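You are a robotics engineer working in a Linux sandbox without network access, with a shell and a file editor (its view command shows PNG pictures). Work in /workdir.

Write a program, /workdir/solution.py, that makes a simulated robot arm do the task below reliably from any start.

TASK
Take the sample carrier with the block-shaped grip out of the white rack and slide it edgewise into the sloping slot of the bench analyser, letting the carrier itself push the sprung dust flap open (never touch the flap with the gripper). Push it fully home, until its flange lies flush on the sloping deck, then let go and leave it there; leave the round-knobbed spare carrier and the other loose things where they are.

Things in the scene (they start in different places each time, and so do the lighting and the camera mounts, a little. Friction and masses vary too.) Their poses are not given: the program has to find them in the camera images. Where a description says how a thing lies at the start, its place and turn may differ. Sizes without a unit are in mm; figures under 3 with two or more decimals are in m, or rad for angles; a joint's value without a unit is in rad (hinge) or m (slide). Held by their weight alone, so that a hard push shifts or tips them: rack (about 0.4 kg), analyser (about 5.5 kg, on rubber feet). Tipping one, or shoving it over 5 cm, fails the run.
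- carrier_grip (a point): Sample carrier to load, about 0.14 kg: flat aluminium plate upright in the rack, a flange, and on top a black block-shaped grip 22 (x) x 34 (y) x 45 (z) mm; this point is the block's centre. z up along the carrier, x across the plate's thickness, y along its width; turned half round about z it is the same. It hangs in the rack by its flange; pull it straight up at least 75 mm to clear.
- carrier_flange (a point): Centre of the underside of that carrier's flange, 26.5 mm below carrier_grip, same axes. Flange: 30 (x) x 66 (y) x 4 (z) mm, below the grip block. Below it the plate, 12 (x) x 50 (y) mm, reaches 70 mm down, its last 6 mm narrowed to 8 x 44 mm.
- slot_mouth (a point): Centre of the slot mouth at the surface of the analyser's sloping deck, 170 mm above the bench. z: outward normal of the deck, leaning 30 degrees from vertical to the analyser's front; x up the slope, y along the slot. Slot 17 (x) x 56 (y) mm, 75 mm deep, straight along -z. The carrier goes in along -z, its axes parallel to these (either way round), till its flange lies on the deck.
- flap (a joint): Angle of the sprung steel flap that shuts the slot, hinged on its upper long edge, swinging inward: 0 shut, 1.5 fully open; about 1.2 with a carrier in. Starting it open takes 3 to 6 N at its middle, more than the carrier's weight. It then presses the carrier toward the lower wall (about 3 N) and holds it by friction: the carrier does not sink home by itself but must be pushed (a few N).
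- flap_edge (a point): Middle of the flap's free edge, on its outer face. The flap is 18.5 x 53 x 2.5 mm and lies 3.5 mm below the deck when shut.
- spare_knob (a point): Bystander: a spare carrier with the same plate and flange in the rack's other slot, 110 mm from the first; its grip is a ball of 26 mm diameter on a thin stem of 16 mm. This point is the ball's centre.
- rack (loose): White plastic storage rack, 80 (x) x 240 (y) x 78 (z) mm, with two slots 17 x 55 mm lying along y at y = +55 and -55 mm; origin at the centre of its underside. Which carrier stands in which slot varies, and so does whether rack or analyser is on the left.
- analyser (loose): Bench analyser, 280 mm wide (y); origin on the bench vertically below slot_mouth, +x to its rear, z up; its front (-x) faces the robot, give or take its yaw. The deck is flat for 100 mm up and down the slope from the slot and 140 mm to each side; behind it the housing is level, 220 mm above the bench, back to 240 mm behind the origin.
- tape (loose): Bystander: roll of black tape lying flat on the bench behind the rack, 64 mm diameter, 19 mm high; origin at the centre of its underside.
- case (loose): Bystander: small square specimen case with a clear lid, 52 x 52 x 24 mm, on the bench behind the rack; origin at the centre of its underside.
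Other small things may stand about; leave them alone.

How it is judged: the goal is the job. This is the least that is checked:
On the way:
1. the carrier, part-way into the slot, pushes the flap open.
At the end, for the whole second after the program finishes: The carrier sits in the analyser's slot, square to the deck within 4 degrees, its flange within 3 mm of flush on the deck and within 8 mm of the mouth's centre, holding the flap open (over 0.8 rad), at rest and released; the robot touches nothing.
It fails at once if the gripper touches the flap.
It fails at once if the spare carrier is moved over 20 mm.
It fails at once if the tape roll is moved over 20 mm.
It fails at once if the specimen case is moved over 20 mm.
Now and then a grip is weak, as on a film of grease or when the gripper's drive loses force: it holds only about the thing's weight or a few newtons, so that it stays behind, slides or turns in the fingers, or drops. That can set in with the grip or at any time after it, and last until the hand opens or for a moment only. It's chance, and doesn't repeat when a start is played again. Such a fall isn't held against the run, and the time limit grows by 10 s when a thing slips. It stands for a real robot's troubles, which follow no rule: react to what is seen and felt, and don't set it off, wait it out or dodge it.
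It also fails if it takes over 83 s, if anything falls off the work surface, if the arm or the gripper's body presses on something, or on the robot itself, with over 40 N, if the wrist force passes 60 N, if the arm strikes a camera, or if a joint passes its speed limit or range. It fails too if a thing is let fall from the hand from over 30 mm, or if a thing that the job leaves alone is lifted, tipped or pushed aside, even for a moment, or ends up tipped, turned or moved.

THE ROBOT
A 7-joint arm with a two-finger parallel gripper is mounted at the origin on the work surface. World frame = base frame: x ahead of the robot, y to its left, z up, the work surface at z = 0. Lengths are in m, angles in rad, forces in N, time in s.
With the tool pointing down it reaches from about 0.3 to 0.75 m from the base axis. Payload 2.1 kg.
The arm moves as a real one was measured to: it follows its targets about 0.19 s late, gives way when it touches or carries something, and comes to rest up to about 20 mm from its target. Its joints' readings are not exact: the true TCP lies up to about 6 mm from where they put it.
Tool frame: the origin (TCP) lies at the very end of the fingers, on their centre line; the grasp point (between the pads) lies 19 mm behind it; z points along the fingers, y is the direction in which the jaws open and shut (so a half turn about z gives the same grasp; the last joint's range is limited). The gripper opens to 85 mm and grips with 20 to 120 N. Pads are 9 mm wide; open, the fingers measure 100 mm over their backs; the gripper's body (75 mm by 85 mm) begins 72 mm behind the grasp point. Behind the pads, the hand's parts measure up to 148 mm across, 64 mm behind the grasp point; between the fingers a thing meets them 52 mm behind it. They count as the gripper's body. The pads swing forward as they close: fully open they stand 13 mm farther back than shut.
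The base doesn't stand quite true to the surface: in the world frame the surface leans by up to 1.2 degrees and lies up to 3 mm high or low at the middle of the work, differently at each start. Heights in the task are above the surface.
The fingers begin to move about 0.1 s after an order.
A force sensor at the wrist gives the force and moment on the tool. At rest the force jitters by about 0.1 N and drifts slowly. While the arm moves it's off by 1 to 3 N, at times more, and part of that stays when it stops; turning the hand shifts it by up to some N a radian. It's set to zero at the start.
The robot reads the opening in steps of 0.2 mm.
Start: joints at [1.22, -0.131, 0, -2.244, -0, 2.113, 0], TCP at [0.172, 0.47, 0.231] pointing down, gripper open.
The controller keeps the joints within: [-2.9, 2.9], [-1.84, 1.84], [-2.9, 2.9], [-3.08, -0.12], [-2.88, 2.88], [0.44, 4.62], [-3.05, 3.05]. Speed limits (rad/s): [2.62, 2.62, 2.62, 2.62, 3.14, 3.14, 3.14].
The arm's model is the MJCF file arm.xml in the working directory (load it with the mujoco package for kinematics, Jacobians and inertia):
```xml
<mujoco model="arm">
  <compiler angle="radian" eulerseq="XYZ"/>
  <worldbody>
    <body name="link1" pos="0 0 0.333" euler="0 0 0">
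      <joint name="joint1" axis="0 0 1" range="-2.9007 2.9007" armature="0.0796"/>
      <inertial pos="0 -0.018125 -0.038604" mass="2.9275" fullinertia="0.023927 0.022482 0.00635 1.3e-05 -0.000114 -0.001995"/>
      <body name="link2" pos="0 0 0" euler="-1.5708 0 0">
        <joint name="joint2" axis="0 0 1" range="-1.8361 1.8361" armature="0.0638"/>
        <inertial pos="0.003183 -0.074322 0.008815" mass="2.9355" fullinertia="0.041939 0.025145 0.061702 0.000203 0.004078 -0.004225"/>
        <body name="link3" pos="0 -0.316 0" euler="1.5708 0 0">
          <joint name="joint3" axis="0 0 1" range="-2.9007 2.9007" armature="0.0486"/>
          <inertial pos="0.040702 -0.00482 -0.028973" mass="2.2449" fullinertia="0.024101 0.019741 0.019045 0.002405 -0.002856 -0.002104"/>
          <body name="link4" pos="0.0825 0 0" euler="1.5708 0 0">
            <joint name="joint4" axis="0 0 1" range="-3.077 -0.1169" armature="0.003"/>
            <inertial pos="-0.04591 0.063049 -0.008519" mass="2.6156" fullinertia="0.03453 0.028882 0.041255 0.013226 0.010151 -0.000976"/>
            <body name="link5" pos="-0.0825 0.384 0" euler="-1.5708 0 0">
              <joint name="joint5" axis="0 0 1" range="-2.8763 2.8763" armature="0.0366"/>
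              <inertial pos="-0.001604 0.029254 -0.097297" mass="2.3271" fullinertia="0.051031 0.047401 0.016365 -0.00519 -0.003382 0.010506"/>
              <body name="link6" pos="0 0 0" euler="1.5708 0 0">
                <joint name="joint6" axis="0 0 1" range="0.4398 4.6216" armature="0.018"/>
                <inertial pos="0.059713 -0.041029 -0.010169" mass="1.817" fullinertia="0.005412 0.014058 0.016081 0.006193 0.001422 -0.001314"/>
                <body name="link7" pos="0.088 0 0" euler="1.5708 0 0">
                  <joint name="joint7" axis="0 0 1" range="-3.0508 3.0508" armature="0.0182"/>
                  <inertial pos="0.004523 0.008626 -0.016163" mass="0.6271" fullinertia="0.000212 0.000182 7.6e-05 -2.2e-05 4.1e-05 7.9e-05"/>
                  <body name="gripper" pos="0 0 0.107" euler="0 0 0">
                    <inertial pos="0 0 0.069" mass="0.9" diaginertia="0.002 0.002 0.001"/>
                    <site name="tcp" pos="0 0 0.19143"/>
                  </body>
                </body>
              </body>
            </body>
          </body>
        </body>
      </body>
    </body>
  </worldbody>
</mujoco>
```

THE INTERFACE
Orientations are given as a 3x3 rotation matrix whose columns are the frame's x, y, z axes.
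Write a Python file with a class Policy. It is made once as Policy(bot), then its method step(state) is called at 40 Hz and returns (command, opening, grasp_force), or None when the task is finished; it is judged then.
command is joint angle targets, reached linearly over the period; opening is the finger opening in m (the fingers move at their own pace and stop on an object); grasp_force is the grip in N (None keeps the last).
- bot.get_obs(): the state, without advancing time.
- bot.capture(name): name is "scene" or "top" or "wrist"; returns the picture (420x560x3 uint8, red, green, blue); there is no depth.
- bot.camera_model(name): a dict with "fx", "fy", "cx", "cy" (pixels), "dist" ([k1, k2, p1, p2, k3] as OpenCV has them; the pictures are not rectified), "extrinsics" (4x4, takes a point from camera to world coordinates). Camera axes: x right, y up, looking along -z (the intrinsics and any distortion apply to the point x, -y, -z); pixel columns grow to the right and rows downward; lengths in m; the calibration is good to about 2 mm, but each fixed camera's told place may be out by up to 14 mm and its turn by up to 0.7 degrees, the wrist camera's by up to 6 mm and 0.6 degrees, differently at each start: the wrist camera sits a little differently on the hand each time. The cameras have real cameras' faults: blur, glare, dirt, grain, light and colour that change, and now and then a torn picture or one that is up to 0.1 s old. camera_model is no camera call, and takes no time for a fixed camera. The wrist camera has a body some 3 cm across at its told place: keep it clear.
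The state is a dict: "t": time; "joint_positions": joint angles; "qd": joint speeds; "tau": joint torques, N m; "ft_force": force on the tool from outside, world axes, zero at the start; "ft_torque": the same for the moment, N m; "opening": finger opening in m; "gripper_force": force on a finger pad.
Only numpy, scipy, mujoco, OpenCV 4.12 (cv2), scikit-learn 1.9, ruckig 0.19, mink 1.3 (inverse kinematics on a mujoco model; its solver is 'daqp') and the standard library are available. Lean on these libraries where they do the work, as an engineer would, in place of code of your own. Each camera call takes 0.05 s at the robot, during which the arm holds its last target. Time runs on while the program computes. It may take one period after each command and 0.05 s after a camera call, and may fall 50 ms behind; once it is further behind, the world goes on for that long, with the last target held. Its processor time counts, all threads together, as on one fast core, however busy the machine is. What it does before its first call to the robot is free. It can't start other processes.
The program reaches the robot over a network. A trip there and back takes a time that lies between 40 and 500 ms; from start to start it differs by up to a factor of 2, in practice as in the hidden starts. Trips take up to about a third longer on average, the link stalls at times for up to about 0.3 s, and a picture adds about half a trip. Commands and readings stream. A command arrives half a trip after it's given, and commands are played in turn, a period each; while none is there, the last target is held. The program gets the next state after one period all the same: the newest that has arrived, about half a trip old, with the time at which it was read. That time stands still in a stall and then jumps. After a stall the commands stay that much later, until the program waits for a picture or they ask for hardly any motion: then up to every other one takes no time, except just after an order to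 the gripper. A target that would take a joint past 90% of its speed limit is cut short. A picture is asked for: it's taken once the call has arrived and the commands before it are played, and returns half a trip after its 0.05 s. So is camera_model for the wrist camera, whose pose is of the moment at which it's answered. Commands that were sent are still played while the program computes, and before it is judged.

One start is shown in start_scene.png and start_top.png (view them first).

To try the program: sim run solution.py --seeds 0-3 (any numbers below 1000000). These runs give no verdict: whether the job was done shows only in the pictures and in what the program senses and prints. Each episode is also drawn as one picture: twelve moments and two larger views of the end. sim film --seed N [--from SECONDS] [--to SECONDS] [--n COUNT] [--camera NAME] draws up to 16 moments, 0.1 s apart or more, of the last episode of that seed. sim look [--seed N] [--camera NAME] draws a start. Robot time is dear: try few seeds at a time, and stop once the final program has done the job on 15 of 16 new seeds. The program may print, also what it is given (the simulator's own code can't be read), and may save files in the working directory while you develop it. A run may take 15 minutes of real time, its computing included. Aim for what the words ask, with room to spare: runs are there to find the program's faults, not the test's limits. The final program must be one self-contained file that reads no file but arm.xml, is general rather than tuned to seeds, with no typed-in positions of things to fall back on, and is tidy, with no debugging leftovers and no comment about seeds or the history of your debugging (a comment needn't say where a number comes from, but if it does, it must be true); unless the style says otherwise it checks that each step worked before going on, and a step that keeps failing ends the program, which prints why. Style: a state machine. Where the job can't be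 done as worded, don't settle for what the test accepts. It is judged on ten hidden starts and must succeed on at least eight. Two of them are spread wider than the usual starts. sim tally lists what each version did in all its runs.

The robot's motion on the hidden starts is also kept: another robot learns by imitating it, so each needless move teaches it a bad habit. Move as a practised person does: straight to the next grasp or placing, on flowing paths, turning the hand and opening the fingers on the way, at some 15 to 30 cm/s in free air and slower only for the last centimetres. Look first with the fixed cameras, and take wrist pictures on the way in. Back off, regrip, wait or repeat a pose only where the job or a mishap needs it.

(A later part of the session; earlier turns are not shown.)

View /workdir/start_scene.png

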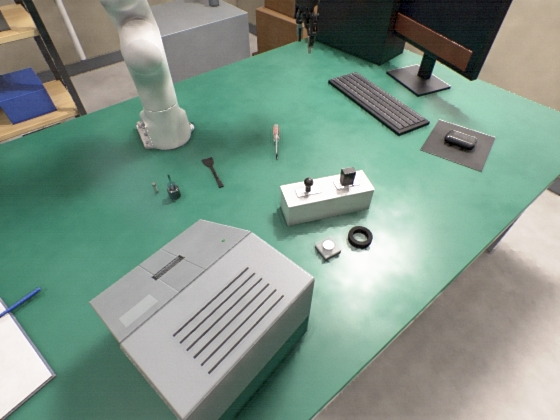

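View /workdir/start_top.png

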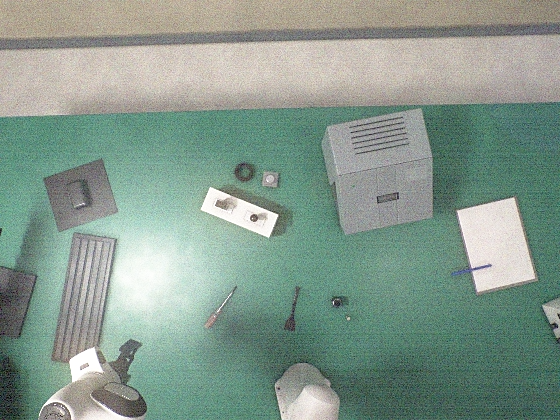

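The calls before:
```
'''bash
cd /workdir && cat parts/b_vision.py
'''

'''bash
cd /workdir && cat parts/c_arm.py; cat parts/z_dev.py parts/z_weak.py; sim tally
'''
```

```text

# ------------------------------------------------------------------------------ vision

class Edges:
    """Straight edges of a thing, cut into short pieces for matching with a picture.

    Each line is (start, end, group, side) in mm. If `side` is a direction, the picture is
    brighter on that side of the edge; if it is None, any change of colour counts.
    A fit looks `reaches` pixels to each side, round by round; `weights` favour groups in a search.
    """

    def __init__(self, lines, piece, reaches=(3, 2, 2), weights=None):
        mid, half, group, side = [], [], [], []
        for a, b, name, bright in lines:
            a, b = np.array(a, float), np.array(b, float)
            n = max(1, round(np.linalg.norm(b - a) / piece))
            mid += [a + (b - a) * (i + 0.5) / n for i in range(n)]
            half += [(b - a) / (2 * n)] * n
            group += [name] * n
            side += [bright or (0, 0, 0)] * n
        self.mid, self.half = np.array(mid) * MM, np.array(half) * MM
        self.group, self.side = np.array(group), np.array(side) * MM
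        self.reaches = reaches
        self.weight = [(weights or {}).get(name, 1.0) for name in group]


def mirrored(lines):
    """The lines together with their mirror images in y."""
    def other(p):
        return p and (p[0], -p[1], p[2])
    return lines + [(other(a), other(b), name, other(side)) for a, b, name, side in lines]


def disc_rim(first, last):
    """Chords of 15 degrees along the dark disc on the plate, counted from its lowest point."""
    def radial(step):
        return np.array([0, np.sin(step * np.pi / 12), -np.cos(step * np.pi / 12)])
    return [(tuple((-6, 0, -35) + 15 * radial(i)), tuple((-6, 0, -35) + 15 * radial(i + 1)), "disc",
             tuple(radial(i + 0.5))) for i in range(first, last)]


# Outline of the fully open fingers in the tool frame.
FINGERS = Edges(mirrored([
    ((-4.0, 42.7, -13), (4.0, 42.7, -13), "finger", None),
    ((4.5, 42.7, -14), (4.5, 42.7, -36), "finger", None),
    ((-4.5, 43.0, -13.7), (-4.5, 48.5, -13.7), "finger", None),
    ((-4.5, 48.9, -14), (-4.5, 48.9, -19), "finger", None),
    ((-8.1, 49.7, -31), (-8.1, 49.7, -39), "finger", None),
    ((-6.0, 56.5, -40), (-6.0, 56.5, -55), "finger", (0, 1, 0)),
]), piece=2.5)

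RACK = Edges(mirrored([
    ((-40, 0, 0), (-40, 118, 0), "sides", None),
    ((40, 0, 0), (40, 118, 0), "sides", None),
    ((-38, 120, 0), (38, 120, 0), "ends", None),
]), piece=10, reaches=(6, 4, 3, 2), weights={"ends": 2.0})

# The carrier from its -x side. The grip block has rounded edges and is darker than its surroundings.
STANDING_CARRIER = Edges(mirrored([
    ((10.7, 0, 48.7), (10.7, 15, 48.7), "block", (1, 0, 0)),
    ((-9, 16.8, 48.7), (9, 16.8, 48.7), "block", (0, 1, 0)),
    ((-15, 0, 3), (-15, 32, 3), "flange", None),
    ((-14, 33, 3), (14, 33, 3), "flange", None),
]), piece=4, reaches=(4, 3, 2, 2))

CARRIER_FROM_BEHIND = Edges(mirrored([
    ((10.6, 0, 48.6), (10.6, 15, 48.6), "block", None),
    ((-10.7, 16.7, 8), (-10.7, 16.7, 47), "block", None),
    ((-15, 0, 4), (-15, 32, 4), "flange", None),
    ((-14, 33, 4), (14, 33, 4), "flange", None),
]), piece=4, reaches=(4, 3, 2, 2))

HELD_CARRIER = Edges(mirrored([
    ((-6, 0, -64), (-6, 24, -64), "plate", None),
    ((-6, 25, -62), (-6, 25, -38), "plate", None),
    *disc_rim(0, 5),
    ((-15, 0, 4), (-15, 32, 4), "flange", None),
    ((-14, 33, 3.5), (-2, 33, 3.5), "flange", None),
    ((-11, 0, 4), (-11, 16, 4), "block", (-1, 0, 0)),
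    ((-10.7, 16.7, 6), (-10.7, 16.7, 30), "block", (0, 1, 0)),
]) + [((10.5, -14, 48.5), (10.5, 6, 48.5), "top", (1, 0, 0))], piece=4, weights={"top": 2.0, "disc": 2.0})

CARRIER_FACE = Edges(mirrored([
    ((-4, 0, -70), (-4, 21, -70), "plate", None),
    ((-6, 25, -62), (-6, 25, -12), "plate", None),
    *disc_rim(0, 12),
    ((-15, 33, 0), (-15, 33, 4), "flange", None),
    ((-15, 0, 0), (-15, 32, 0), "flange", None),
    ((-10.7, 16.7, 8), (-10.7, 16.7, 47), "block", None),
    ((-10.7, 0, 48.7), (-10.7, 15, 48.7), "block", None),
]), piece=5, reaches=(4, 3, 2, 2), weights={"disc": 1.5})

CARRIER_SIDE = Edges([
    *[((x, 25, -62), (x, 25, -6), "plate", None) for x in (-6, 6)],
    ((-4, 22, -70), (4, 22, -70), "plate", None),
    *[((-15, 33, z), (15, 33, z), "flange", None) for z in (0, 4)],
    *[((x, 16.7, 10), (x, 16.7, 47), "block", (x, 0, 0)) for x in (-10.7, 10.7)],
    ((-10, 16.7, 48.7), (10, 16.7, 48.7), "block", (0, 0, 1)),
], piece=5, reaches=(4, 3, 2, 2))

DECK = Edges(mirrored([
    ((-100, 0, 0), (-100, 138, 0), "front", None),
    ((-98, 140, 0), (70, 140, 0), "sides", None),
    ((-12, 0, 0), (-12, 32, 0), "bezel", (-1, 0, 0)),
    ((12, 0, 0), (12, 32, 0), "bezel", (1, 0, 0)),
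    ((-10, 33.5, 0), (10, 33.5, 0), "bezel", (0, 1, 0)),
]), piece=8, reaches=(6, 4, 3, 2), weights={"bezel": 1.5})


class Picture:
    """An undistorted picture with its camera's pose (z along the line of sight, y down)."""

    def __init__(self, image, model, camera_pose):
        self.K = np.array([[model["fx"], 0, model["cx"]], [0, model["fy"], model["cy"]], [0, 0, 1]])
        self.pose = camera_pose
        self.image = cv2.undistort(image, self.K, np.asarray(model["dist"], float)).astype(np.float32)
        soft = np.log(cv2.GaussianBlur(self.image, (0, 0), 0.7) + 30)
        self.gradient = [cv2.Sobel(soft, -1, 1 - i, i, scale=1 / 8) for i in (0, 1)]
        self.hidden = np.zeros(image.shape[:2], np.uint8)

    def project(self, points):
        p = apply(inv(self.pose), points) @ self.K.T
        return p[..., :2] / p[..., 2:]

    def plan_view(self, channel, plane, size, pixel):
        """Resample a channel onto the plane's x (rows) and y (columns), from its origin."""
        to_camera = (inv(self.pose) @ plane)[:3]
        H = self.K @ np.c_[to_camera[:, 1] * pixel, to_camera[:, 0] * pixel, to_camera[:, 3]]
        return cv2.warpPerspective(channel, H, (size[1], size[0]), borderMode=cv2.BORDER_REPLICATE,
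                                   flags=cv2.INTER_LINEAR | cv2.WARP_INVERSE_MAP)

    def _pieces(self, edges, T):
        """Index, centre, half length, normal and polarity of the pieces in sight; which ones are hidden."""
        centre = self.project(apply(T, edges.mid))
        half = self.project(apply(T, edges.mid + edges.half)) - centre
        normal = unit(half)[:, ::-1] * (1, -1)
        polarity = np.sign(((self.project(apply(T, edges.mid + edges.side)) - centre) * normal).sum(1))
        height, width = self.image.shape[:2]
        seen = (centre > 6).all(1) & (centre < (width - 6, height - 6)).all(1)
        hidden = seen.copy()
        hidden[seen] = self.hidden[tuple(np.rint(centre[seen]).astype(int).T[::-1])]
        index = np.flatnonzero(seen & ~hidden)
        return index, centre[index], half[index], normal[index], polarity[index], hidden

    def hide(self, pixels):
        """Ignore from now on what lies within the hull of these pixels."""
        hull = cv2.convexHull(np.rint(pixels).astype(np.int32))
        cv2.fillConvexPoly(self.hidden, hull, 1)
        cv2.polylines(self.hidden, [hull], True, 1, 5)
        for gradient in self.gradient:
            gradient[self.hidden > 0] = 0

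    @staticmethod
    def _strength(slope, polarity):
        return np.where(polarity == 0, np.sqrt((slope * slope).mean(-1)),
                        np.maximum(polarity * slope.mean(-1), 0))

    def search(self, edges, guesses, reach, keep=1):
        """The best guesses, each moved up to `reach` pixels (columns, rows) to match its edges.

        The edges must run much the same way in the picture for all the guesses.
        """
        index, _, _, normal, polarity, _ = self._pieces(edges, guesses[0])
        guesses, reach = np.array(guesses), np.array(reach)
        points = np.einsum("gij,nj->ngi", guesses[:, :3, :3], edges.mid[index]) + guesses[:, :3, 3]
        centres = np.rint(self.project(points)).astype(int).clip(0, np.array(self.image.shape[1::-1]) - 1)
        padded = [cv2.copyMakeBorder(g, *reach[[1, 1, 0, 0]].tolist(), cv2.BORDER_CONSTANT) for g in self.gradient]
        slack = np.ones((edges.reaches[0] // 2 * 2 + 1,) * 2, np.uint8)
        size = (2 * reach + 1)[::-1]
        score = np.zeros((len(guesses), *size), np.float32)
        for i, centre, n, sign in zip(index, centres, normal.tolist(), polarity.tolist()):
            (u0, v0), (u1, v1) = centre.min(0), centre.max(0) + 2 * reach + 1
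            slope = sum(g[v0:v1, u0:u1] * c for g, c in zip(padded, n))
            slope = cv2.transform(slope * sign if sign else np.abs(slope), np.full((1, 3), 1 / 3))
            strength = np.maximum(slope, 0)
            strength = cv2.dilate(strength / (strength + 0.025), slack) * edges.weight[i]
            score += sliding_window_view(strength, size)[centre[:, 1] - v0, centre[:, 0] - u0]
        peaks = [cv2.minMaxLoc(cv2.GaussianBlur(s, (0, 0), 0.3 * len(slack))) for s in score]
        found = []
        for g in np.argsort([-peak[1] for peak in peaks])[:keep]:
            depth = apply(inv(self.pose) @ guesses[g], edges.mid.mean(0))[2]
            found.append(pose(self.pose[:3, :2] @ (peaks[g][3] - reach) * depth / self.K[0, 0]) @ guesses[g])
        return found

    def fit(self, edges, T, sigma, prior=None):
        """Refine the pose T on the picture's edges.

        `sigma` says how far the pose may be from `prior` (by default T), in mm and degrees
        along its own axes. Returns the pose and the share of each group's pieces that match.
        """
        prior = T if prior is None else prior
        stiffness = 1 / (np.array(sigma) * np.r_[[MM] * 3, [np.pi / 180] * 3])
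        nudges = [pose(d[:3], d[3:]) for d in 1e-5 * np.eye(6)]
        for reach in edges.reaches:
            index, centre, half, normal, polarity, hidden = self._pieces(edges, T)
            if len(index) < 4:
                return T, dict.fromkeys(edges.group.tolist(), 0.0)
            across = np.arange(-reach - 1, reach + 1.01, 0.25)
            along = np.linspace(-0.8, 0.8, 5)
            grid = (centre[:, None, None] + across[:, None, None] * normal[:, None, None]
                    + along[:, None] * half[:, None, None])
            flat = grid.reshape(len(index), -1, 2).astype(np.float32)
            slope = sum(cv2.remap(g, flat, None, cv2.INTER_CUBIC) * normal[:, i, None, None]
                        for i, g in enumerate(self.gradient))
            strength = self._strength(slope.reshape(*grid.shape[:3], 3).mean(2), polarity[:, None])
            inner = strength[:, 1:-1]
            peaks = inner * (inner > strength[:, :-2]) * (inner >= strength[:, 2:])
            best = (np.sqrt(peaks) * np.exp(-0.5 * (across[1:-1] / reach) ** 2)).argmax(1)
            miss, contrast = across[1:-1][best], peaks[np.arange(len(index)), best]

            J = np.stack([((self.project(apply(T @ d, edges.mid[index])) - centre) * normal).sum(1)
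                          for d in nudges], 1) / 1e-5
            pull = offset(T, prior) * stiffness
            step = np.zeros(6)
            for scale in (reach, 0.5 * reach, 0.3 * reach, 0.3 * reach):
                weight = contrast / (contrast + 0.02) / np.sqrt(1 + ((miss - J @ step) / scale) ** 2)
                step = np.linalg.lstsq(np.r_[J * weight[:, None], np.diag(stiffness)],
                                       np.r_[miss * weight, pull], rcond=None)[0]
            T = T @ pose(step[:3], step[3:])
        match = (np.abs(miss - J @ step) < 1.2) & (contrast > 0.012)
        return T, {name: match[edges.group[index] == name].sum() / max((edges.group[~hidden] == name).sum(), 4)
                   for name in set(edges.group.tolist())}

    def locate(self, edges, guesses, reach, sigma, keep=2, prior=None):
        """Search, then fit: the best pose and its matches."""
        fits = [self.fit(edges, T, sigma, prior) for T in self.search(edges, guesses, reach, keep)]
        return max(fits, key=lambda fit: sum(fit[1].values()))

    def nearer_and_farther(self, T, distances):
        return [pose(self.pose[:3, 2] * distance * MM) @ T for distance in distances]


class Pattern:
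    """A flat pattern of light and dark to be found in a plan view at any of some turns."""

    PIXEL = 2.5 * MM
    CORNER = (0.1, -0.65)
    SIZE = (400, 520)

    def __init__(self, shade, radius, yaws, height):
        self.half = round(radius / self.PIXEL)
        self.yaws, self.height = np.radians(yaws), height
        n = 2 * self.half + 1
        axis = (np.arange(3 * n) - (3 * n - 1) / 2) * self.PIXEL / 3 / MM
        x, y = np.meshgrid(axis, axis, indexing="ij")
        self.templates = [cv2.resize(shade(c * x + s * y, c * y - s * x).astype(np.float32), (n, n),
                                     interpolation=cv2.INTER_AREA)
                          for c, s in zip(np.cos(self.yaws), np.sin(self.yaws))]

    def plan_view(self, picture, channel):
        return picture.plan_view(channel, shift(*self.CORNER, self.height), self.SIZE, self.PIXEL)

    def find(self, plan, method=cv2.TM_CCOEFF_NORMED):
        """Best pose and its score."""
        hits = [cv2.minMaxLoc(cv2.matchTemplate(plan, t, method)) for t in self.templates]
        best = int(np.argmax([hit[1] for hit in hits]))
        xy = self.CORNER + (np.array(hits[best][3][::-1]) + self.half) * self.PIXEL
        return pose((*xy, self.height), UP * self.yaws[best]), hits[best][1]


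VENT_PATTERN = Pattern(lambda x, y: -1.0 * ((abs(y) < 80) & (abs(x) < 48) & (abs(x % 16 - 8) < 2.2)),
                       95 * MM, np.arange(-60, 61, 2.5), HOUSING_TOP)
RACK_PATTERN = Pattern(lambda x, y: 1.0 * ((abs(x) < 40) & (abs(y) < 120)) - (np.hypot(x, abs(y) - 55) < 16),
                       135 * MM, np.arange(-90, 90, 4), RACK_TOP)
FALLEN_PATTERN = Pattern(lambda x, y: 1.0 * ((-70 < x) & (x < 49) & (abs(y) < np.where(x < 4, 26, 18))),
                         90 * MM, np.arange(0, 360, 15), 12 * MM)


def find_analyser(picture):
    """Pose of the slot, from the vents on the housing; None if they don't show."""
    plan = VENT_PATTERN.plan_view(picture, np.log(picture.image.mean(2) + 10))
    vents, score = VENT_PATTERN.find(np.clip(plan - cv2.medianBlur(plan, 5), -0.3, 0.05))
    return vents @ shift(x=-VENTS_X, z=-HOUSING_TOP) @ SLOT_IN_ANALYSER if score > 0.4 else None


def find_rack(picture):
    """Pose of the rack's top, its x pointing away from the robot; None if it doesn't show."""
    rack, score = RACK_PATTERN.find(RACK_PATTERN.plan_view(picture, picture.image[..., 0].copy()))
    if rack[:2, 0] @ rack[:2, 3] < 0:
        rack = rack @ HALF_TURN
    return rack if score > 0.55 else None


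def find_fallen(before, after, rack):
    """Where on the bench, away from the rack, a carrier has appeared; None if nowhere."""
    change = np.log(after.image + 20) - np.log(before.image + 20)
    # Light and glare change smoothly over the picture; a thing does not.
    change = np.linalg.norm(cv2.GaussianBlur(change, (0, 0), 1) - cv2.blur(change, (31, 31)), axis=2)
    cv2.fillConvexPoly(change, cv2.convexHull(after.project(apply(rack, box(55, 125, 0, 50))).astype(np.int32)), 0)
    plan = FALLEN_PATTERN.plan_view(after, np.minimum(change, 0.4).astype(np.float32))
    place, score = FALLEN_PATTERN.find(plan, cv2.TM_CCOEFF)
    dbg('fallen', score)
    return place if score > 60 else None


def find_on_bench(picture, guesses, reach, on_edge=False):
    """Pose of a carrier that lies on the bench, and its match; each guess is tried by itself."""
    edges, sigma = (CARRIER_SIDE, (10, 3, 10, 1, 6, 1)) if on_edge else (CARRIER_FACE, (3, 10, 10, 6, 1, 1))
    fits = [picture.locate(edges, [T], (reach, reach), sigma) for T in guesses]
    scores = [np.mean(list(match.values())) for _, match in fits]
    return fits[np.argmax(scores)][0], max(scores)


def clutter(picture, place):
    """The share of a carrier-sized patch of the bench that is not bare."""
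    patch = picture.plan_view(np.log(picture.image + 20), place @ shift(-0.076, -0.036), (64, 36), 2 * MM)
    patch = cv2.GaussianBlur(patch, (0, 0), 1.5)
    return np.mean(np.abs(patch - np.median(patch, (0, 1))).max(2) > 0.2)


def blockiness(picture, slot):
    """How much more the grip over a rack slot looks like a block than a ball, from above."""
    plan = picture.plan_view(picture.image.mean(2), slot @ shift(-0.028, -0.034, 0.038), (57, 69), MM)
    x, y = np.mgrid[-20:21, -26:27]
    block, ball = (cv2.matchTemplate(plan, cv2.GaussianBlur(1 - shape.astype(np.float32), (0, 0), 2),
                                     cv2.TM_CCOEFF_NORMED).max()
                   for shape in ((abs(x) <= 12) & (abs(y) <= 19), np.hypot(x, y) <= 12))
    return block - ball


def find_in_hand(picture, expected, edges):
    """Pose of the gripped carrier, which may have slid down or turned between the pads, and its match."""
    guesses = [expected @ GRIP_CENTRE @ pose(rotvec=(0, np.radians(turn), 0)) @ shift(z=-slide * MM) @ inv(GRIP_CENTRE)
               for turn in sorted(range(-6, 35, 2), key=abs) for slide in (0, -3, *range(3, 31, 3))]
    starts = picture.search(edges, [expected], (2, 3)) + picture.search(edges, guesses, (2, 10), 4)
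    fits = [picture.fit(edges, T, (3, 0.7, 3, 0.3, 3, 0.3)) for T in starts]
    scores = [np.mean([*match.values(), match["disc"]]) for _, match in fits]
    # Another pose must match clearly better to be believed over the expected one.
    best = np.argmax(scores + 0.08 * (np.arange(len(fits)) == 0))
    return fits[best][0], scores[best]


def find_in_slot(picture, slot):
    """Pose of a carrier that stands in the analyser, against the slot's lower wall, and its match."""
    home, edges = slot @ shift(x=-2.5 * MM), STANDING_CARRIER
    if offset(slot, picture.pose)[0] > 0:
        home, edges = home @ HALF_TURN, CARRIER_FROM_BEHIND
    guesses = [home @ shift(z=height * MM) for height in range(0, 61, 4)]
    carrier, match = picture.locate(edges, guesses, (4, 2), (0.2, 3, 30, 0.3, 0.3, 2), 3, home)
    return carrier, np.mean(list(match.values()))
```

```text

# --------------------------------------------------------------------------------- arm

class Arm:
    """Kinematics, and the targets that make the soft, sticky arm follow a motion.

    The arm acts as springs and dampers on its joints and its flange, with dry friction in
    each joint. What this model leaves over of the joint torques is tracked as a bias.
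    """

    JOINT_SPRING = np.diag([40.0, 30, 50, 25, 35, 25, 10])
    JOINT_DAMPER = np.diag([4.0, 6, 5, 5, 3, 2, 1])
    FLANGE_SPRING = np.diag([400.0] * 3 + [15.0] * 3)
    FLANGE_DAMPER = np.diag([37.0] * 3 + [2.0] * 3)
    FRICTION = np.array([0.88, 1.05, 0.75, 0.93, 0.80, 0.75, 0.54])
    SPEED_LIMIT = np.array([2.62] * 4 + [3.14] * 3)
    # Rough capsules (body, ends, radius) for the parts that can meet when the elbow is folded.
    COLUMN = [("link1", (0, 0, -0.333, 0, 0, 0), 0.07), ("link2", (0, 0, -0.07, 0, 0, 0.07), 0.065),
              ("link2", (0, 0, 0.05, 0, -0.18, 0), 0.06)]
    WRIST = [("link5", (0, -0.01, 0, 0, 0.08, 0), 0.055), ("link5", (0, 0.08, 0, 0, 0.07, -0.1), 0.04),
             ("link7", (0, 0, -0.04, 0, 0, 0.25), 0.055)]
    SELF_GAP = 60 * MM

    def __init__(self):
        spec = mujoco.MjSpec.from_file("arm.xml")
        names = [[f"{part}{i}" for i in range(3)] for part in ("column", "wrist")]
        for name, (body, ends, radius) in zip(names[0] + names[1], self.COLUMN + self.WRIST):
            spec.body(body).add_geom(name=name, type=mujoco.mjtGeom.mjGEOM_CAPSULE, fromto=ends, size=(radius, 0, 0))
        self.model = spec.compile()
        self.pairs = [(self.model.geom(a).id, self.model.geom(b).id) for a in names[0] for b in names[1]]
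        self.data = mujoco.MjData(self.model)
        self.flange = self.model.body("gripper").id
        self.low, self.high = (self.model.jnt_range + (0.02, -0.02)).T
        self.configuration = mink.Configuration(self.model)
        self.tool_task = mink.FrameTask("tcp", "site", position_cost=1.0, orientation_cost=0.3)
        self.posture_task = mink.PostureTask(self.model, cost=1e-3)
        self.limits = [mink.ConfigurationLimit(self.model, min_distance_from_limits=0.06),
                       mink.CollisionAvoidanceLimit(self.model, [names], minimum_distance_from_collisions=self.SELF_GAP,
                                                    collision_detection_distance=0.2)]
        self.bias = np.zeros(7)
        self.torque_zero = np.zeros(7)
        self.heading = np.zeros(7)
        self.load = np.zeros(3)
        self.previous = None

    def tool(self, q):
        self.data.qpos[:] = q
        mujoco.mj_kinematics(self.model, self.data)
        T = np.eye(4)
        T[:3, :3], T[:3, 3] = self.data.site_xmat[0].reshape(3, 3), self.data.site_xpos[0]
        return T

    def solve(self, T, q, posture, rounds=3):
        """Joint angles for the tool pose T, starting from q and keeping near `posture`."""
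        self.configuration.update(q)
        self.tool_task.set_target(mink.SE3.from_matrix(T))
        self.posture_task.set_target(posture)
        for _ in range(rounds):
            step = mink.solve_ik(self.configuration, [self.tool_task, self.posture_task], 1.0,
                                 "daqp", damping=1e-6, limits=self.limits)
            self.configuration.integrate_inplace(step / max(1.0, np.abs(step).max() / 0.4), 1.0)
        return self.configuration.q

    def posture(self, T):
        """Comfortable joint angles for the tool pose T; None if it is out of reach."""
        bearing = np.arctan2(T[1, 3], T[0, 3])
        twist = np.angle(np.exp(1j * (bearing - np.arctan2(T[0, 1], -T[1, 1]))))
        for last in (twist, twist - 2 * np.pi * np.sign(twist)):
            q = np.array([bearing, 0.1, 0, -2.1, 0, 2.3, np.clip(last, -2.6, 2.6)])
            q = self.solve(T, q, q, rounds=15)
            if self.reaches(T, q) and self.uncramped(q) and abs(q[4]) < 1.5:
                return q
        return None

    def reaches(self, T, q, within=2 * MM):
        return np.linalg.norm(offset(self.tool(q), T) * np.repeat([1, 0.1], 3)) < within

    def self_gap(self, q):
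        self.tool(q)
        return min(mujoco.mj_geomDistance(self.model, self.data, a, b, 0.3, None) for a, b in self.pairs)

    def uncramped(self, q):
        return self.self_gap(q) > 0.85 * self.SELF_GAP

    def _dynamics(self, q, qd):
        """Stiffness, damping, inertia, gravity and Coriolis torque, and the TCP's Jacobian."""
        self.data.qpos[:], self.data.qvel[:] = q, qd
        mujoco.mj_forward(self.model, self.data)
        J, tcp, M = np.zeros((6, 7)), np.zeros((3, 7)), np.zeros((7, 7))
        mujoco.mj_jacBody(self.model, self.data, J[:3], J[3:], self.flange)
        mujoco.mj_jacSite(self.model, self.data, tcp, None, 0)
        for row, axis in zip(M, np.eye(7)):
            mujoco.mj_mulM(self.model, self.data, row, axis)
        return (self.JOINT_SPRING + J.T @ self.FLANGE_SPRING @ J, self.JOINT_DAMPER + J.T @ self.FLANGE_DAMPER @ J,
                M, self.data.qfrc_bias.copy(), tcp)

    def zero_torques(self, state, target):
        """At rest the springs' torques are known, which gives the torque readings' zero."""
        q = state["joint_positions"]
        K, _, _, gravity, _ = self._dynamics(q, np.zeros(7))
        zero = state["tau"] - gravity - K @ (target - q)
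        self.bias += self.torque_zero - zero
        self.torque_zero = zero

    def observe(self, state, free):
        """Update the bias from a new reading; only while the hand is `free` of contact."""
        before, self.previous = self.previous, state
        dt = state["t"] - before["t"] if before else 0.0
        if not free or not 0 < dt < 0.12:
            return
        q = state["joint_positions"]
        qd = (q - before["joint_positions"]) / dt
        _, _, M, gravity, J = self._dynamics(q, state["qd"])
        rest = (state["tau"] - self.torque_zero - gravity + J.T @ self.load
                - M @ (state["qd"] - before["qd"]) / dt)
        seen = np.where(np.abs(qd) > 0.005, rest - self.FRICTION * np.sign(qd),
                        np.clip(self.bias, rest - self.FRICTION, rest + self.FRICTION))
        self.bias += (seen - self.bias) * dt / 0.3

    def target(self, q, qd, qdd, push):
        """The target that takes the arm through q at qd and qdd, pushing with `push`."""
        self.heading = np.clip(self.heading + np.clip(qd * DT / 0.0005, -0.4, 0.4), -1, 1)
        K, D, M, _, J = self._dynamics(q, qd)
        torque = D @ qd + M @ qdd + self.FRICTION * self.heading + self.bias + J.T @ (push - self.load)
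        return np.clip(q + np.linalg.solve(K, torque), self.low, self.high)


class Path:
    """A chain of tool poses, each with the speed allowed there and perhaps a posture to keep near."""

    ACCELERATION = 0.6
    TURN_RADIUS = 0.2

    def __init__(self, start):
        self.poses, self.speeds = [start], []
        self.guides = [None]

    def curve(self, controls, end, speed, postures=None, arm=None):
        """Add a Bezier curve, along which the arm may pass from one posture to another.

        The hand turns the short way or, if `arm` is given, as it does between the postures.
        """
        start = self.poses[-1]
        points = bezier([start[:3, 3], *controls, end[:3, 3]], 100)
        arc = np.r_[0, np.cumsum(np.linalg.norm(np.diff(points, axis=0), axis=1) + 1e-9)]
        rotvec = offset(start, end)[3:]
        count = int(np.clip((arc[-1] + 0.1 * np.linalg.norm(rotvec)) / 0.012, 5, 40))
        for u in np.linspace(0, 1, count + 1)[1:]:
            guide = postures[0] + (postures[1] - postures[0]) * smoothstep(u) if postures else None
            T = arm.tool(guide) if arm else start @ pose(rotvec=rotvec * smoothstep(u))
            T[:3, 3] = [np.interp(u * arc[-1], arc, axis) for axis in points.T]
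            self.poses.append(T)
            self.speeds.append(speed)
            self.guides.append(guide)
        return self

    def line(self, end, speed):
        return self.curve([], end, speed)

    def motion(self, arm, q):
        """Joint angles, speeds and accelerations for each period, from rest at q to rest."""
        steps = np.array([offset(a, b) for a, b in zip(self.poses, self.poses[1:])])
        arc = np.r_[0, np.cumsum(np.linalg.norm(steps * np.repeat([1, self.TURN_RADIUS], 3), axis=1) + 1e-6)]
        knots = [q]
        for T, before, guide in zip(self.poses[1:], self.guides, self.guides[1:]):
            seed = knots[-1] if before is None or guide is None else knots[-1] + guide - before
            knots.append(arm.solve(T, seed.clip(arm.low + 0.05, arm.high - 0.05), seed if guide is None else guide))
        on_course = all(arm.reaches(T, q, 25 * MM) and arm.uncramped(q) for T, q in zip(self.poses[1:], knots[1:]))
        if not on_course or not arm.reaches(self.poses[-1], knots[-1]):
            raise Failure("a move is out of the arm's reach")
        joints = CubicSpline(arc, knots, bc_type="natural")

        s = np.linspace(0, arc[-1], 400)
        allowed = np.array(self.speeds)[np.searchsorted(arc, s).clip(1, len(self.speeds)) - 1]
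        allowed = np.minimum(allowed, (0.45 * arm.SPEED_LIMIT / (np.abs(joints(s, 1)) + 1e-6)).min(1))
        allowed[[0, -1]] = 0
        speed = np.sqrt((allowed ** 2 + 2 * self.ACCELERATION * np.abs(s[:, None] - s)).min(1))
        times = np.r_[0, np.cumsum(2 * np.diff(s) / (speed[1:] + speed[:-1]))]
        window = np.hanning(13)
        s = np.interp(np.arange(-12 * DT, times[-1] + 13 * DT, DT), times, s)
        angles = joints(np.convolve(s, window / window.sum(), "valid"))
        speeds = np.gradient(angles, DT, axis=0)
        return np.stack([angles, speeds, np.gradient(speeds, DT, axis=0)], 1)


def bezier(points, count):
    u = np.linspace(0, 1, count)[:, None, None]
    points = np.array(points)[None]
    while points.shape[1] > 1:
        points = points[:, :-1] * (1 - u) + points[:, 1:] * u
    return points[:, 0]


import pickle,time
U=np.r_[[1e3]*3,[57.3]*3]
np.set_printoptions(precision=2,suppress=True,linewidth=160,legacy='1.25')
_P=Policy;_Pic=Picture;PICS=[]
class Picture(_Pic):
    def __init__(s,image,model,cp):
        super().__init__(image,model,cp);PICS.append(dict(im=image,model=model,pose=cp,**POL[0].snap()))
POL=[]
class Policy(_P):
    def __init__(s,bot):
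        super().__init__(bot);s.log=[];POL.append(s);s.fn=f'/workdir/data/r_{time.time_ns()}.pkl'
    def snap(s):
        if s.held is not None: s.lastheld=s.held
        return dict(lastheld=getattr(s,'lastheld',None),st=s.state,n=len(s.log),**{k:getattr(s,k,None) for k in('slot','rack','held','carrier','mount','side')},zero=s.arm.torque_zero.copy())
    def step(s,st):
        r=super().step(st)
        if r is None:
            pickle.dump(dict(log=s.log,pics=PICS,end=s.snap()),open(s.fn,'wb'));print(s.fn)
        else: s.log.append((st,r[0],s.q,s.arm.bias.copy(),s.push.copy(),s.opening))
        return r
def dbg(n,*a):
    f=lambda x: x*U if isinstance(x,np.ndarray) and x.shape==(6,) else {k:round(float(v),2) for k,v in sorted(x.items())} if isinstance(x,dict) else [f(y) for y in x] if isinstance(x,list) else round(float(x),3)
    print(f"{POL[0].state['t']:.1f}",n,*[f(x) for x in a])
_P2=Policy
class Policy(_P2):
    k=0
    def step(s,st):
        r=super().step(st)
        if r is None: return r
        if s.k==0 and s.held is not None and np.linalg.norm(s.arm.tool(s.q)[:3,3]-s.slot[:3,3])<.15 and s.depth(s.slot,s.q)>DEPTH: s.k=1
        if s.k==1 and r[1]>0: s.k=2
        if s.k==1:
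            r=(r[0],GAP,r[2])
            if len(s.log)%20==0: print('  pad',round(st['gripper_force'],1),st['opening'])
        return r
versions 1-17: 49 runs
version 18, dev2.py: 2 runs, on seeds 26-27; peak wrist force 5 N, highest fall 72 mm, largest shift of a thing to be left alone 0 mm
version 19, dev2.py: 1 runs, on seeds 25; peak wrist force 6 N, highest fall 68 mm, largest shift of a thing to be left alone 0 mm
version 20, dev2.py: 1 runs, on seeds 7; peak wrist force 19 N, highest fall 0 mm, largest shift of a thing to be left alone 0 mm
version 21, dev2.py: 2 runs, on seeds 26-27; peak wrist force 5 N, highest fall 84 mm, largest shift of a thing to be left alone 2 mm
version 22, dev2.py: 1 runs, on seeds 25; peak wrist force 9 N, highest fall 0 mm, largest shift of a thing to be left alone 0 mm
version 23, dev2.py: 2 runs, on seeds 3-4; peak wrist force 8 N, highest fall 0 mm, largest shift of a thing to be left alone 0 mm
version 24, dev2.py: 1 runs, on seeds 4; peak wrist force 7 N, highest fall 0 mm, largest shift of a thing to be left alone 0 mm
version 25, dev2.py: 1 runs, on seeds 23; peak wrist force 8 N, highest fall 0 mm, largest shift of a thing to be left alone 0 mm
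version 26, dev2.py: 3 runs, on seeds 7,21,27; peak wrist force 6 N, highest fall 151 mm, largest shift of a thing to be left alone 86 mm
version 27, dev2.py: 3 runs, on seeds 7,21,27; peak wrist force 8 N, highest fall 180 mm, largest shift of a thing to be left alone 3 mm
version 28, dev2.py: 1 runs, on seeds 26; peak wrist force 5 N, highest fall 70 mm, largest shift of a thing to be left alone 6 mm
version 29, dev2.py: 1 runs, on seeds 25; peak wrist force 19 N, highest fall 0 mm, largest shift of a thing to be left alone 0 mm
The program as it stands hasn't run.
```

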